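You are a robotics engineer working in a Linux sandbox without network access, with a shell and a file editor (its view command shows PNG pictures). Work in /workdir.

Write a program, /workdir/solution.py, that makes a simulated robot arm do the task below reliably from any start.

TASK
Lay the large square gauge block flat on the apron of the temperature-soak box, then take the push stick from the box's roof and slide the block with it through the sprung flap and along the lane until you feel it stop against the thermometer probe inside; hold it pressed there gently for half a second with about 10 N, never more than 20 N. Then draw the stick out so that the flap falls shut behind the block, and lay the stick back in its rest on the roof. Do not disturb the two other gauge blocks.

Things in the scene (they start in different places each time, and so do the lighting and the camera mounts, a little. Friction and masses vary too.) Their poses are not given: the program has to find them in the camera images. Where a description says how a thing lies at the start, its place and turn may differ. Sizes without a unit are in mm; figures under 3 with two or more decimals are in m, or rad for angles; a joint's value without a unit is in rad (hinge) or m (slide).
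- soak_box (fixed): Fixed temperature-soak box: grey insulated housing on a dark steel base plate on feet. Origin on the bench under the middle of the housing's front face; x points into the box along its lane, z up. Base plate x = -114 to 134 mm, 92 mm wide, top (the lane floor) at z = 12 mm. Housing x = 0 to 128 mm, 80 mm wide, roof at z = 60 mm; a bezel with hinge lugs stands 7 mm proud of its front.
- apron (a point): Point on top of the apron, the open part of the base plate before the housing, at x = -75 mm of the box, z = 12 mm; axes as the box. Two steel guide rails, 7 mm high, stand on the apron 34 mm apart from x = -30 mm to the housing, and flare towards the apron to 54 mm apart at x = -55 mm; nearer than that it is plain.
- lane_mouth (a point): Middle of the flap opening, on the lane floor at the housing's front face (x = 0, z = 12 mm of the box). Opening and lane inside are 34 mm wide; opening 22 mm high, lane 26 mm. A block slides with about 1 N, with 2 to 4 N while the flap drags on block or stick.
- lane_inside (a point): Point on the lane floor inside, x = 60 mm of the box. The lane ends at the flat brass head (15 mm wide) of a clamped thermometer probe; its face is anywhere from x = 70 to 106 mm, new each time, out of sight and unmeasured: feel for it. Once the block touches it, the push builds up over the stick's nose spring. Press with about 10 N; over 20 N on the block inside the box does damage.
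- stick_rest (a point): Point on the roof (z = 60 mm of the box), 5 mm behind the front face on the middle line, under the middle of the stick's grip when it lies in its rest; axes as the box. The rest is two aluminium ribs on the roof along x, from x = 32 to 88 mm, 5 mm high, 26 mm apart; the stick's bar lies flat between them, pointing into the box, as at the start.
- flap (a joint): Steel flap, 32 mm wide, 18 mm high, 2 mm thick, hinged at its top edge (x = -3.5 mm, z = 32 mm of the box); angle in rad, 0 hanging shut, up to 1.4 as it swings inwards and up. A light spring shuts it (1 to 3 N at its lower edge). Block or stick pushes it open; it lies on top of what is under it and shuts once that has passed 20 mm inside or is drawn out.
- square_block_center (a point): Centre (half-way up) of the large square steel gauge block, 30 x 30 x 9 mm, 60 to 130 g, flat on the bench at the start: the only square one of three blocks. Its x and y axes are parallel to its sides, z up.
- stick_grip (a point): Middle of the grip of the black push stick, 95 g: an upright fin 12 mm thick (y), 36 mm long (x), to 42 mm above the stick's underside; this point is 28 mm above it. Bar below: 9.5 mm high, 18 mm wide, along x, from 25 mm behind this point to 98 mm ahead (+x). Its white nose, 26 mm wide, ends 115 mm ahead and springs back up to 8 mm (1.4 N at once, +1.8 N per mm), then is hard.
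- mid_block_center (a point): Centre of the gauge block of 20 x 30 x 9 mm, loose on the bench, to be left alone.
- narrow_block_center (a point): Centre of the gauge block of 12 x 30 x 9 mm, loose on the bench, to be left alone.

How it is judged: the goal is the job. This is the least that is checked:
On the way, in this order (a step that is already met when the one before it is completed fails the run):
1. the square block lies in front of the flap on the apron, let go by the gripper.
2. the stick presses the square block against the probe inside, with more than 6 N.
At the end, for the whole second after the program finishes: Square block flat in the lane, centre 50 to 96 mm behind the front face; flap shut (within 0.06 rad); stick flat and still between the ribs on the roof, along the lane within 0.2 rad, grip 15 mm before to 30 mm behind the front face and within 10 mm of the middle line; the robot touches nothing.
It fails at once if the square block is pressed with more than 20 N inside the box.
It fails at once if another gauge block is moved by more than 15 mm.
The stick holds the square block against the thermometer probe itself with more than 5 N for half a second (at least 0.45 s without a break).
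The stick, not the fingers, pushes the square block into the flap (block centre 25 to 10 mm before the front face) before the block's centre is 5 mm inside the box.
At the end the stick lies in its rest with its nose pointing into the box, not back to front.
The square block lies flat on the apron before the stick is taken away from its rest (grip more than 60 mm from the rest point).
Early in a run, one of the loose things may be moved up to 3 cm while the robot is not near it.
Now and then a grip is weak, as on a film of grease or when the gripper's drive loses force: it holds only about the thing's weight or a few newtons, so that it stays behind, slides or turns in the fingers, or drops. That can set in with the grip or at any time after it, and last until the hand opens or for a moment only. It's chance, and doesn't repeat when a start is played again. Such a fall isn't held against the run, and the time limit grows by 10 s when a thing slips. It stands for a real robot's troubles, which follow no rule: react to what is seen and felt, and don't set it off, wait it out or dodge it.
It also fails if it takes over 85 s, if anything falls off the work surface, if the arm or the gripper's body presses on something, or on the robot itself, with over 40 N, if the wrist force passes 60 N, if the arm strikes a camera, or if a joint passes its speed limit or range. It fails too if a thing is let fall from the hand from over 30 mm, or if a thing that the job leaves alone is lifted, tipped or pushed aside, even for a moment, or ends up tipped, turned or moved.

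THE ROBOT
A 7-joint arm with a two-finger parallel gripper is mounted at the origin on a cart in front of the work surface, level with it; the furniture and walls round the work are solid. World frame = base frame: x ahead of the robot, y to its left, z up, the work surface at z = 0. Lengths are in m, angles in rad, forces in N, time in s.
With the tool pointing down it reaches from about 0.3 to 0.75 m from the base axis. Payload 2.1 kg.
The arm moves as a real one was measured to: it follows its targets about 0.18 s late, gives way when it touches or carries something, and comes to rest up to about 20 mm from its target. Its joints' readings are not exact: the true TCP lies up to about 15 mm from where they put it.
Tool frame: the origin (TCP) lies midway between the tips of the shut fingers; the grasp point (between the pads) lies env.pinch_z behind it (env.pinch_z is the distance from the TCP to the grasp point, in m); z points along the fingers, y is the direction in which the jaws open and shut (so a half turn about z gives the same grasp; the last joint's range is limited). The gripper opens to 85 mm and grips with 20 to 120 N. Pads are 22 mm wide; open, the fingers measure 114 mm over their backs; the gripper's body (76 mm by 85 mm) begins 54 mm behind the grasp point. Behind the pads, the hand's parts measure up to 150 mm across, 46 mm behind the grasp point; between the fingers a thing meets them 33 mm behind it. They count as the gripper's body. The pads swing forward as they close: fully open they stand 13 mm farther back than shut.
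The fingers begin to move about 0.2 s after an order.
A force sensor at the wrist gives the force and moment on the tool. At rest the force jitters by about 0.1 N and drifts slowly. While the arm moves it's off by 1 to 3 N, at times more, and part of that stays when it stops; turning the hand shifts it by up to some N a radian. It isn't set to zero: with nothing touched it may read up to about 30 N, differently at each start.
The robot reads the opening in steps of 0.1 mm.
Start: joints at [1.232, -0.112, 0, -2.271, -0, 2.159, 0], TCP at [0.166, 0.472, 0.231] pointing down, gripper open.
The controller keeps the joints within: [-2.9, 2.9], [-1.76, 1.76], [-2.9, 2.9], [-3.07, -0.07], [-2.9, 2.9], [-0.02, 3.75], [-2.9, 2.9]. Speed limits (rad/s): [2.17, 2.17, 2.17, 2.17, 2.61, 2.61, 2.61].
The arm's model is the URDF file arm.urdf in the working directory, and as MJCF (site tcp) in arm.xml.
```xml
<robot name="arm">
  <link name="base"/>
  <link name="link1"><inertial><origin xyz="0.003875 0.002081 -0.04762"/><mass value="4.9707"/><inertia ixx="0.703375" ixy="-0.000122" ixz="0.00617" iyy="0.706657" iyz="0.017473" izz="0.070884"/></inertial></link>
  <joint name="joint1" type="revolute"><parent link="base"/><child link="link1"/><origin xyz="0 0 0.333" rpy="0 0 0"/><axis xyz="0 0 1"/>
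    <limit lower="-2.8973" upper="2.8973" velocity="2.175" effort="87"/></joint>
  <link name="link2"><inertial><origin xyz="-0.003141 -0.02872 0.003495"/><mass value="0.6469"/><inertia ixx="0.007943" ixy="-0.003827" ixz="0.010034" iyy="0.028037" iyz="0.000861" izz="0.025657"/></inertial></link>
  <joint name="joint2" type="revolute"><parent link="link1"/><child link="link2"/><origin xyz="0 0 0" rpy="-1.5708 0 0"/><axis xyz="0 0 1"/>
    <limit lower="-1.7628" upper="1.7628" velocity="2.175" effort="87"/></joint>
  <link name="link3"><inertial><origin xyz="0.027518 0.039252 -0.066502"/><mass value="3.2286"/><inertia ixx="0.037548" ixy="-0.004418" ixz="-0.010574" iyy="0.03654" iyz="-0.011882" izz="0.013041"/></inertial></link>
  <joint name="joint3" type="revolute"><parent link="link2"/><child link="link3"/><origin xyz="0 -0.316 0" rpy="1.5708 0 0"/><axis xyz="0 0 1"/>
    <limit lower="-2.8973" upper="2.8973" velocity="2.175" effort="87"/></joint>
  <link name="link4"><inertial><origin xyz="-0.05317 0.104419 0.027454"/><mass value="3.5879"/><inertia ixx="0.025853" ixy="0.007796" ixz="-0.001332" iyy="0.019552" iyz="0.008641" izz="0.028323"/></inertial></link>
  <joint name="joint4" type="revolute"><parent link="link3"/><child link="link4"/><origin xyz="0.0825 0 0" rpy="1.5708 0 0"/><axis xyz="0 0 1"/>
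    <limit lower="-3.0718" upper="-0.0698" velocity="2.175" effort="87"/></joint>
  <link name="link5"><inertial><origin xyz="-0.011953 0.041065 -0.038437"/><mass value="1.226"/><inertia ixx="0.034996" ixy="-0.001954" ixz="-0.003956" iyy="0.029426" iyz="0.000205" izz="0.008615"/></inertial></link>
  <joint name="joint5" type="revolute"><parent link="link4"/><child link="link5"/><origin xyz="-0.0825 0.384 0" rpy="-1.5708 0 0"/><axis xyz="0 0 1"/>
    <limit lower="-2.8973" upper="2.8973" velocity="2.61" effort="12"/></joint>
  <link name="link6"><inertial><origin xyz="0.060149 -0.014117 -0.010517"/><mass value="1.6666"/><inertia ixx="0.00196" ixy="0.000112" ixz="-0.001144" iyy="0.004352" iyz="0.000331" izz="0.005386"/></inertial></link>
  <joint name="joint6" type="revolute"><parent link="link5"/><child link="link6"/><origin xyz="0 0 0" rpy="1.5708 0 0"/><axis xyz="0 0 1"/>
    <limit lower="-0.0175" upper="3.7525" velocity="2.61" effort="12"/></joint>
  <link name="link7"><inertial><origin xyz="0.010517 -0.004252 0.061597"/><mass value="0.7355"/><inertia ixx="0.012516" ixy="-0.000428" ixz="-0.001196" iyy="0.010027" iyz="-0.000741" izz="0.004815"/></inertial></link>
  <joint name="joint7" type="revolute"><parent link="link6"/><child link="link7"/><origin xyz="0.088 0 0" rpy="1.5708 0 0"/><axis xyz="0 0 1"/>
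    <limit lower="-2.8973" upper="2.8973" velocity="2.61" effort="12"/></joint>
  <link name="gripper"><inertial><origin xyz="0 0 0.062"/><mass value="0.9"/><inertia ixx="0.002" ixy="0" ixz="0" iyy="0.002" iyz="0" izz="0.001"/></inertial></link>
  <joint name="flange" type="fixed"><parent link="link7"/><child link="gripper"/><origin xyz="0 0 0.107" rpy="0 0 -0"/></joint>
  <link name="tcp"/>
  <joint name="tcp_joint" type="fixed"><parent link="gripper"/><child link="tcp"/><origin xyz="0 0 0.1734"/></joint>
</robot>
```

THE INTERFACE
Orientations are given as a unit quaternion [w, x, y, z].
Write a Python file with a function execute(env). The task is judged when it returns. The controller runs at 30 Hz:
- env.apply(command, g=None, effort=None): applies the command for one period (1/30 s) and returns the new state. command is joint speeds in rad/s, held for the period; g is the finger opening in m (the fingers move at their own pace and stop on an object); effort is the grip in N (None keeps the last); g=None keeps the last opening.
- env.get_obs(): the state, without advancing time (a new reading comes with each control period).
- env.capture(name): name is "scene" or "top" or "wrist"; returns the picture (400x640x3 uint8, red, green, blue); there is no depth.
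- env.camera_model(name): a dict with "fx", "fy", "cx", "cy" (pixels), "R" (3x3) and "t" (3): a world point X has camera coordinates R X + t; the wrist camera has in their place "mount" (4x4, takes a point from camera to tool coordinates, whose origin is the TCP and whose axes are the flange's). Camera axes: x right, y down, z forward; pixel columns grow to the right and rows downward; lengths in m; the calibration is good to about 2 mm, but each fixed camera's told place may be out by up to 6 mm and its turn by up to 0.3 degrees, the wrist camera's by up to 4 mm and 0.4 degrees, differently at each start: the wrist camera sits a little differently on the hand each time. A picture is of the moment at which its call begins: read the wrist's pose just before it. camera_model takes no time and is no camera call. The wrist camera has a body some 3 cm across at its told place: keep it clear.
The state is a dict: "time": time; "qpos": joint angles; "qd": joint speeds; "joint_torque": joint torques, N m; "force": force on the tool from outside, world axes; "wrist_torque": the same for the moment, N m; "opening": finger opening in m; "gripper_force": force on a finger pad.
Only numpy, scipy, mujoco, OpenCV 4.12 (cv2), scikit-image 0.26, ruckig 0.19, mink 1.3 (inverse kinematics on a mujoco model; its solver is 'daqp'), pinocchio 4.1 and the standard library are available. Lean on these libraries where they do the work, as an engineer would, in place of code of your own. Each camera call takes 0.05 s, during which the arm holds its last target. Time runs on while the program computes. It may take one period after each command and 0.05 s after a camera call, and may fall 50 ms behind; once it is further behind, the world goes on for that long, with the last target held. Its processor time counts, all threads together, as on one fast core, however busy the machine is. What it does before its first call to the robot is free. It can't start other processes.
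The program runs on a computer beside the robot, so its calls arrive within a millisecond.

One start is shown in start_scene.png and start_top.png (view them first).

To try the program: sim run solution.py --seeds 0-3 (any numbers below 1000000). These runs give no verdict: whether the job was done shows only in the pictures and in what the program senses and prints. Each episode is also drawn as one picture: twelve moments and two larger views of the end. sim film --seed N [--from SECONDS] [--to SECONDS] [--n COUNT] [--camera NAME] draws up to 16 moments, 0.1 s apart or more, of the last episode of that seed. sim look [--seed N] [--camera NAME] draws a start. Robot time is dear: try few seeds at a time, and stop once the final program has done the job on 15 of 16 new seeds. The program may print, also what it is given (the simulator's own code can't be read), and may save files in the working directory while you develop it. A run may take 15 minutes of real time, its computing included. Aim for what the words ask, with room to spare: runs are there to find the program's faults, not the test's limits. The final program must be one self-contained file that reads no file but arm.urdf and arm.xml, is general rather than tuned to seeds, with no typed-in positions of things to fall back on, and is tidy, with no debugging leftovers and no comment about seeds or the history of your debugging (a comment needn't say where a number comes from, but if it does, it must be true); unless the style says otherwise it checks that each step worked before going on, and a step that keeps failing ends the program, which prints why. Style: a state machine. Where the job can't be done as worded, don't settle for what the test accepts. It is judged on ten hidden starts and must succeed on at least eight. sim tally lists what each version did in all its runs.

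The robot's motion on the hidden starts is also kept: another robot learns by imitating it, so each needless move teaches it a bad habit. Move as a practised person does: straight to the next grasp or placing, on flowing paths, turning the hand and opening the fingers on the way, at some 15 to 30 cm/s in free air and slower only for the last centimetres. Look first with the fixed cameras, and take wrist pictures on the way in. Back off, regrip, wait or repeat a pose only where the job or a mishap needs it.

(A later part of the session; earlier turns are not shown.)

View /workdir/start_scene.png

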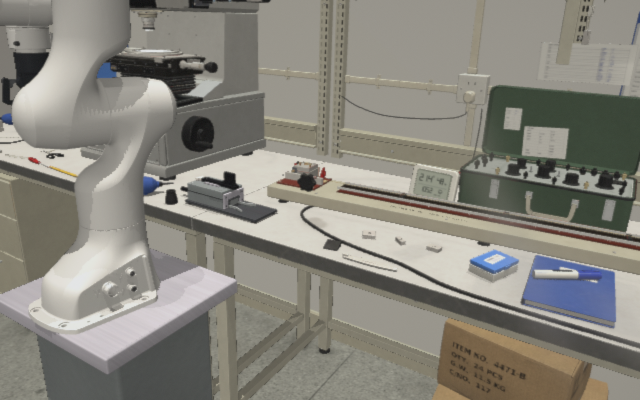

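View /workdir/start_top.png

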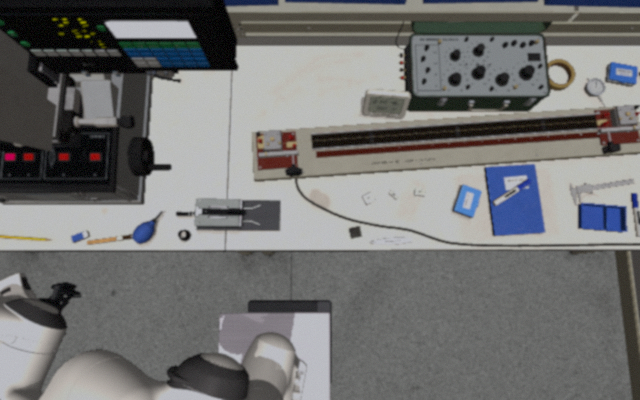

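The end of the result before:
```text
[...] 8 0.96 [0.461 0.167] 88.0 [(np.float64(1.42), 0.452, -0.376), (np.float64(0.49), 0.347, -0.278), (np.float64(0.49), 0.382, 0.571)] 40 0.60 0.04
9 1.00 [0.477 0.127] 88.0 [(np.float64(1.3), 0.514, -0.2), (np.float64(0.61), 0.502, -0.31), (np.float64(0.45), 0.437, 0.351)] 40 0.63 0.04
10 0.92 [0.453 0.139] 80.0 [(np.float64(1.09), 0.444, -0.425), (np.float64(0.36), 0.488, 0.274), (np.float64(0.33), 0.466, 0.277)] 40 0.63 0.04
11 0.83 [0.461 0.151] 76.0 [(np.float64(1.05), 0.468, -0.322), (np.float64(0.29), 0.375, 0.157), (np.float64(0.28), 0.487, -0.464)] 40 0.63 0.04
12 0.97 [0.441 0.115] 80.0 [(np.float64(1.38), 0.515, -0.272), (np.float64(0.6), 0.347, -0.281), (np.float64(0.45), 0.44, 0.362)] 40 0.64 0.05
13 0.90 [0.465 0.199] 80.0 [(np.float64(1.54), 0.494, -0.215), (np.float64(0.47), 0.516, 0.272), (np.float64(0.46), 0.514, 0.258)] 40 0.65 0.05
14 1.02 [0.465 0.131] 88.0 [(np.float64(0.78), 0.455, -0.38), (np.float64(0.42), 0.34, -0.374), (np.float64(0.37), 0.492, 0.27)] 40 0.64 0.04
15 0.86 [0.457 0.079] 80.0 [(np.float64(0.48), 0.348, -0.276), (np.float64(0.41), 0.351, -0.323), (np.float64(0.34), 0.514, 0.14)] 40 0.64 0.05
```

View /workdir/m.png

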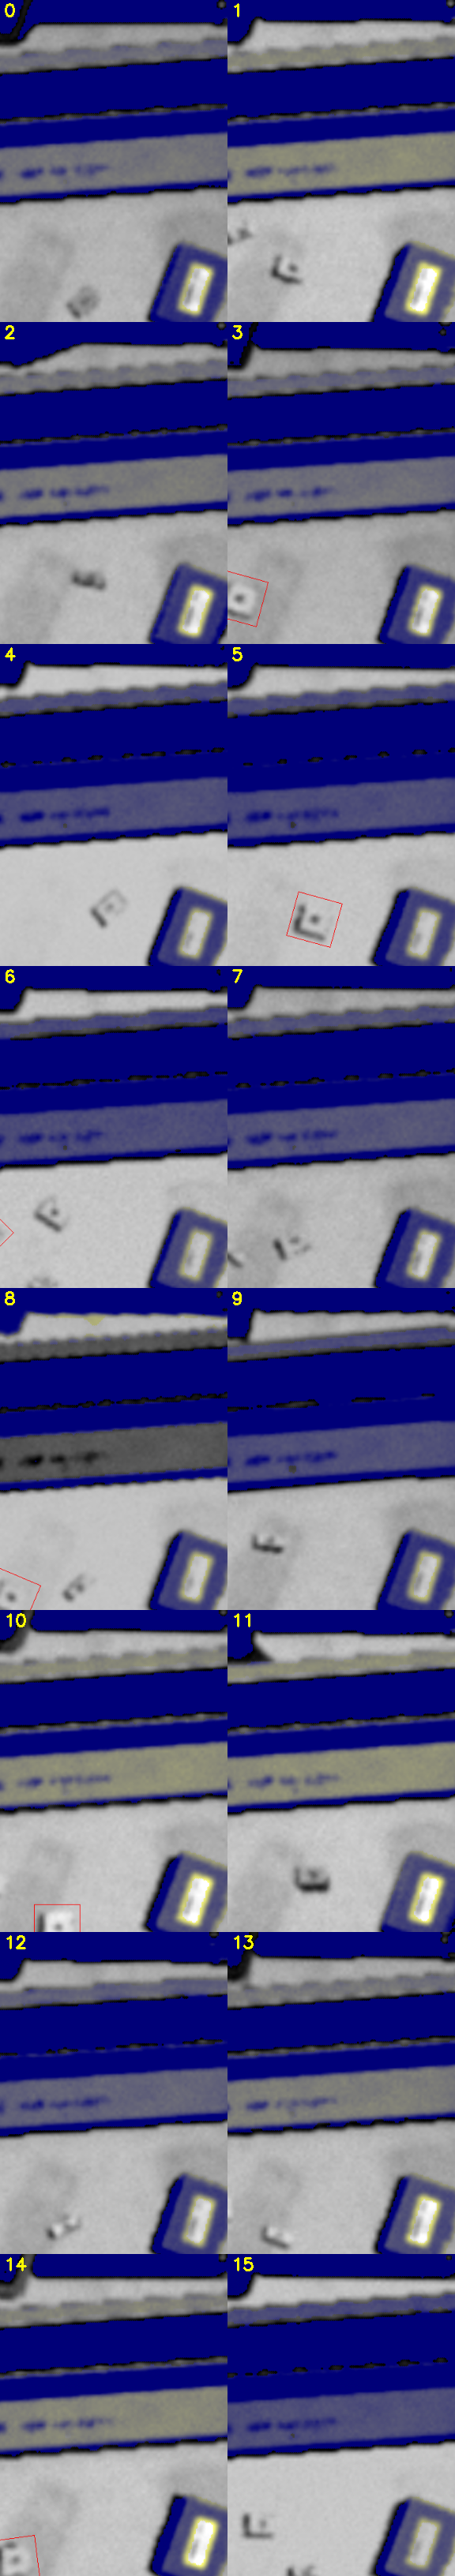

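```bash
cd /workdir; for s in $(seq 24 71); do f=$(sim look --seed $s --camera top | awk '{print $2}'); mv $f looks/top_$s.png; done
python - <<'E'
s=open('src/b_top.py').read()
s=s.replace("""    step = 2 * bench.STEP
    shade = cv2.resize(bench.shade, None, fx=0.5, fy=0.5, interpolation=cv2.INTER_AREA)""","""    step = 3 * bench.STEP
    shade = cv2.blur(bench.shade, (3, 3))[::3, ::3]""").replace("(np.indices((81, 81)) - 40)","(np.indices((55, 55)) - 27)").replace("np.arange(0, 360, 4)","np.arange(0, 360, 5)").replace("in_reach[::2, ::2]","in_reach[::3, ::3]").replace("2 * np.array(cell) + 0.5","3 * np.array(cell)")
s=s.replace("roomy = (cv2.blur(free, (11, 11)) > 0.8) & (cv2.blur(free, (25, 25)) > 0.6)","roomy = (cv2.blur(free, (5, 5)) > 0.9) & (cv2.blur(free, (25, 25)) > 0.5)").replace("[:40]","[:150]").replace("np.ones((7, 7)","np.ones((5, 5)")
open('src/b_top.py','w').write(s)
s=open('ttop.py').read()
s=s.replace("im[220:580,330:1560]","im[720:1800,200:560]").replace("fx=.8,fy=.8","fx=.55,fy=.55").replace("out[i:i+2]","out[i:i+3]").replace("len(out),2)","len(out),3)").replace("round(f[0],2)","round(float(f[0]),2)")
s=s.replace("im[720:1800,200:560]","im[330:1750,180:560]").replace("fx=.55,fy=.55","fx=.47,fy=.47")
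open('ttop.py','w').write(s)
E
python ttop.py 12 42; cp m.png m2.png; python ttop.py 42 72
```

View /workdir/m2.png

View /workdir/m.png

```text
12 0.94 [0.442 0.114] 80.0 [(1.38, 0.515, -0.272), (0.73, 0.342, -0.379), (0.72, 0.368, 0.494)] 124 0.26 0.13
13 0.91 [0.466 0.198] 80.0 [(1.54, 0.494, -0.215), (0.95, 0.744, 0.05), (0.81, 0.722, 0.17)] 146 0.25 0.16
14 1.01 [0.466 0.132] 90.0 [(0.8, 0.746, 0.051), (0.78, 0.455, -0.38), (0.64, 0.526, -0.425)] 137 0.25 0.14
15 0.85 [0.46  0.078] 80.0 [(1.43, 0.447, 0.52), (1.07, 0.344, -0.385), (0.97, 0.532, -0.298)] 63 0.25 0.07
16 1.00 [0.472 0.18 ] 80.0 [(1.04, 0.517, -0.372), (0.85, 0.346, -0.379), (0.71, 0.748, 0.047)] 86 0.26 0.10
17 0.78 [0.442 0.114] 85.0 [(1.2, 0.487, -0.334), (0.72, 0.525, -0.421), (0.64, 0.749, 0.046)] 150 0.27 0.16
18 1.00 [0.472 0.12 ] 80.0 [(1.53, 0.472, -0.335), (0.73, 0.525, -0.421), (0.59, 0.34, -0.292)] 134 0.26 0.14
19 0.91 [0.442 0.072] 80.0 [(1.69, 0.502, -0.445), (0.75, 0.524, -0.418), (0.62, 0.342, -0.376)] 150 0.26 0.14
20 0.90 [0.442 0.078] 85.0 [(1.26, 0.478, -0.315), (0.65, 0.384, 0.175), (0.62, 0.341, -0.302)] 150 0.25 0.15
21 0.85 [0.448 0.168] 80.0 [(0.81, 0.638, 0.336), (0.79, 0.498, -0.112), (0.77, 0.502, -0.454)] 135 0.26 0.13
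22 0.91 [0.454 0.096] 85.0 [(1.69, 0.504, -0.249), (1.21, 0.444, 0.55), (0.63, 0.469, -0.148)] 64 0.25 0.07
23 0.93 [0.448 0.156] 80.0 [(0.56, 0.526, -0.359), (0.54, 0.446, 0.523), (0.52, 0.529, -0.417)] 150 0.25 0.14
24 1.01 [0.466 0.168] 85.0 [(1.24, 0.471, -0.349), (0.89, 0.342, -0.36), (0.59, 0.347, -0.28)] 68 0.26 0.07
25 0.69 [0.46  0.174] 80.0 [(0.95, 0.472, -0.291), (0.78, 0.374, 0.469), (0.76, 0.491, 0.384)] 150 0.25 0.15
26 0.95 [0.418 0.054] 90.0 [(1.24, 0.525, -0.33), (0.94, 0.352, 0.466), (0.58, 0.544, -0.329)] 122 0.25 0.12
27 0.95 [0.478 0.126] 80.0 [(1.1, 0.431, -0.425), (0.61, 0.527, -0.419), (0.61, 0.747, 0.049)] 150 0.26 0.14
28 0.97 [0.478 0.126] 75.0 [(1.41, 0.468, -0.395), (0.96, 0.527, -0.266), (0.8, 0.526, -0.423)] 133 0.26 0.14
29 1.03 [0.466 0.126] 80.0 [(1.92, 0.505, -0.234), (0.79, 0.342, -0.296), (0.71, 0.342, -0.37)] 118 0.25 0.12
30 0.86 [0.442 0.108] 85.0 [(0.73, 0.484, -0.322), (0.46, 0.527, -0.423), (0.43, 0.344, -0.382)] 150 0.26 0.14
31 0.86 [0.46  0.156] 85.0 [(1.19, 0.526, -0.367), (0.59, 0.548, -0.379), (0.57, 0.347, -0.275)] 142 0.25 0.14
32 0.94 [0.43  0.066] 80.0 [(1.44, 0.508, -0.243), (0.93, 0.342, -0.373), (0.73, 0.493, -0.105)] 65 0.25 0.07
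33 0.96 [0.448 0.108] 80.0 [(1.36, 0.499, -0.239), (0.93, 0.394, 0.183), (0.7, 0.342, -0.369)] 78 0.25 0.08
34 0.87 [0.43  0.102] 85.0 [(1.74, 0.5, -0.356), (0.83, 0.342, -0.365), (0.82, 0.366, -0.378)] 129 0.24 0.13
35 0.84 [0.43  0.072] 90.0 [(1.11, 0.344, -0.376), (0.72, 0.542, -0.403), (0.33, 0.342, -0.298)] 139 0.25 0.14
36 0.91 [0.442 0.072] 85.0 [(1.01, 0.478, -0.384), (0.68, 0.749, 0.051), (0.6, 0.364, -0.386)] 104 0.25 0.11
37 0.94 [0.46 0.09] 85.0 [(1.46, 0.446, -0.374), (0.8, 0.346, -0.391), (0.51, 0.366, -0.392)] 99 0.25 0.10
38 0.86 [0.442 0.102] 90.0 [(1.39, 0.494, -0.404), (1.12, 0.375, 0.477), (0.9, 0.342, -0.357)] 123 0.25 0.12
39 0.98 [0.46  0.084] 80.0 [(1.13, 0.346, -0.385), (1.12, 0.477, -0.412), (0.65, 0.356, 0.461)] 79 0.26 0.08
40 0.95 [0.43  0.078] 80.0 [(1.55, 0.453, -0.362), (0.68, 0.366, -0.38), (0.64, 0.523, -0.419)] 118 0.26 0.12
41 0.90 [0.472 0.168] 90.0 [(0.73, 0.506, -0.169), (0.67, 0.339, -0.354), (0.59, 0.338, -0.346)] 138 0.26 0.13
42 0.84 [0.43 0.09] 90.0 [(0.92, 0.478, -0.379), (0.7, 0.525, -0.421), (0.69, 0.749, 0.047)] 116 0.25 0.12
43 1.00 [0.424 0.072] 90.0 [(1.73, 0.412, -0.478), (0.58, 0.363, -0.382), (0.52, 0.445, 0.524)] 117 0.24 0.12
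44 0.91 [0.466 0.102] 90.0 [(0.9, 0.688, 0.138), (0.72, 0.428, -0.356), (0.68, 0.448, 0.519)] 150 0.24 0.14
45 0.86 [0.442 0.072] 90.0 [(0.67, 0.484, -0.315), (0.62, 0.456, -0.461), (0.58, 0.357, -0.306)] 150 0.24 0.14
46 1.01 [0.466 0.09 ] 85.0 [(1.23, 0.473, -0.309), (0.89, 0.342, -0.365), (0.8, 0.364, -0.388)] 140 0.24 0.13
47 0.99 [0.472 0.144] 80.0 [(1.47, 0.449, -0.372), (0.68, 0.525, -0.421), (0.67, 0.342, -0.369)] 150 0.25 0.15
48 0.93 [0.46 0.09] 85.0 [(1.04, 0.469, -0.326), (0.88, 0.528, 0.18), (0.82, 0.36, -0.614)] 150 0.26 0.14
49 0.89 [0.46 0.18] 85.0 [(1.47, 0.434, -0.455), (0.92, 0.528, 0.176), (0.67, 0.525, -0.419)] 150 0.24 0.14
50 0.93 [0.472 0.174] 90.0 [(0.78, 0.746, 0.051), (0.74, 0.344, -0.28), (0.65, 0.346, -0.385)] 129 0.25 0.13
51 1.03 [0.46  0.138] 80.0 [(1.43, 0.462, -0.343), (1.14, 0.526, -0.421), (0.82, 0.37, 0.472)] 85 0.25 0.09
52 0.97 [0.436 0.066] 75.0 [(1.31, 0.344, 0.111), (0.96, 0.523, 0.137), (0.74, 0.344, -0.377)] 150 0.24 0.14
53 1.04 [0.448 0.132] 90.0 [(1.42, 0.495, -0.359), (0.51, 0.342, -0.368), (0.47, 0.528, -0.417)] 145 0.25 0.14
54 0.89 [0.454 0.126] 85.0 [(1.51, 0.494, -0.344), (0.98, 0.342, -0.363), (0.86, 0.364, -0.38)] 96 0.25 0.09
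55 1.02 [0.472 0.174] 80.0 [(1.29, 0.492, -0.342), (0.62, 0.749, 0.049), (0.43, 0.443, 0.522)] 150 0.25 0.15
56 0.91 [0.478 0.12 ] 85.0 [(0.86, 0.498, -0.21), (0.78, 0.39, 0.188), (0.71, 0.525, -0.421)] 150 0.25 0.15
57 0.99 [0.448 0.132] 80.0 [(1.06, 0.502, -0.428), (0.87, 0.342, -0.369), (0.85, 0.384, 0.174)] 132 0.24 0.13
58 0.80 [0.448 0.144] 80.0 [(1.42, 0.485, -0.344), (0.66, 0.525, -0.422), (0.62, 0.341, -0.346)] 150 0.24 0.14
59 0.87 [0.424 0.084] 85.0 [(1.03, 0.533, -0.291), (0.66, 0.523, -0.421), (0.47, 0.34, -0.308)] 94 0.25 0.10
60 0.87 [0.448 0.078] 90.0 [(1.52, 0.488, -0.485), (1.22, 0.384, 0.202), (0.72, 0.406, -0.57)] 150 0.25 0.17
61 1.00 [0.466 0.108] 90.0 [(1.45, 0.541, -0.378), (0.89, 0.344, -0.379), (0.58, 0.342, -0.362)] 78 0.25 0.09
62 1.00 [0.472 0.144] 80.0 [(1.42, 0.495, -0.231), (0.72, 0.342, -0.295), (0.67, 0.749, 0.051)] 78 0.25 0.09
63 0.79 [0.454 0.096] 85.0 [(1.7, 0.503, -0.421), (0.95, 0.524, 0.176), (0.55, 0.445, -0.407)] 150 0.26 0.16
64 0.89 [0.442 0.066] 80.0 [(1.47, 0.514, -0.446), (0.54, 0.349, -0.282), (0.35, 0.469, 0.202)] 52 0.25 0.06
65 0.88 [0.454 0.156] 80.0 [(1.24, 0.474, -0.356), (0.72, 0.334, -0.378), (0.61, 0.348, 0.509)] 150 0.25 0.16
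66 0.91 [0.478 0.132] 85.0 [(1.08, 0.534, -0.302), (0.94, 0.366, -0.373), (0.76, 0.446, 0.517)] 82 0.25 0.09
67 0.96 [0.466 0.102] 80.0 [(1.25, 0.512, -0.388), (0.88, 0.351, 0.173), (0.78, 0.747, 0.051)] 150 0.25 0.17
68 0.80 [0.472 0.144] 85.0 [(1.11, 0.484, -0.328), (0.75, 0.379, 0.225), (0.72, 0.749, 0.049)] 150 0.25 0.15
69 0.88 [0.472 0.102] 90.0 [(1.43, 0.488, -0.313), (0.55, 0.342, -0.372), (0.41, 0.468, 0.243)] 147 0.25 0.14
70 0.70 [0.466 0.126] 90.0 [(0.44, 0.352, 0.473), (0.44, 0.37, 0.476), (0.43, 0.51, -0.389)] 150 0.25 0.15
71 0.80 [0.454 0.114] 90.0 [(0.78, 0.461, -0.382), (0.74, 0.366, -0.387), (0.69, 0.749, 0.047)] 150 0.25 0.15
```

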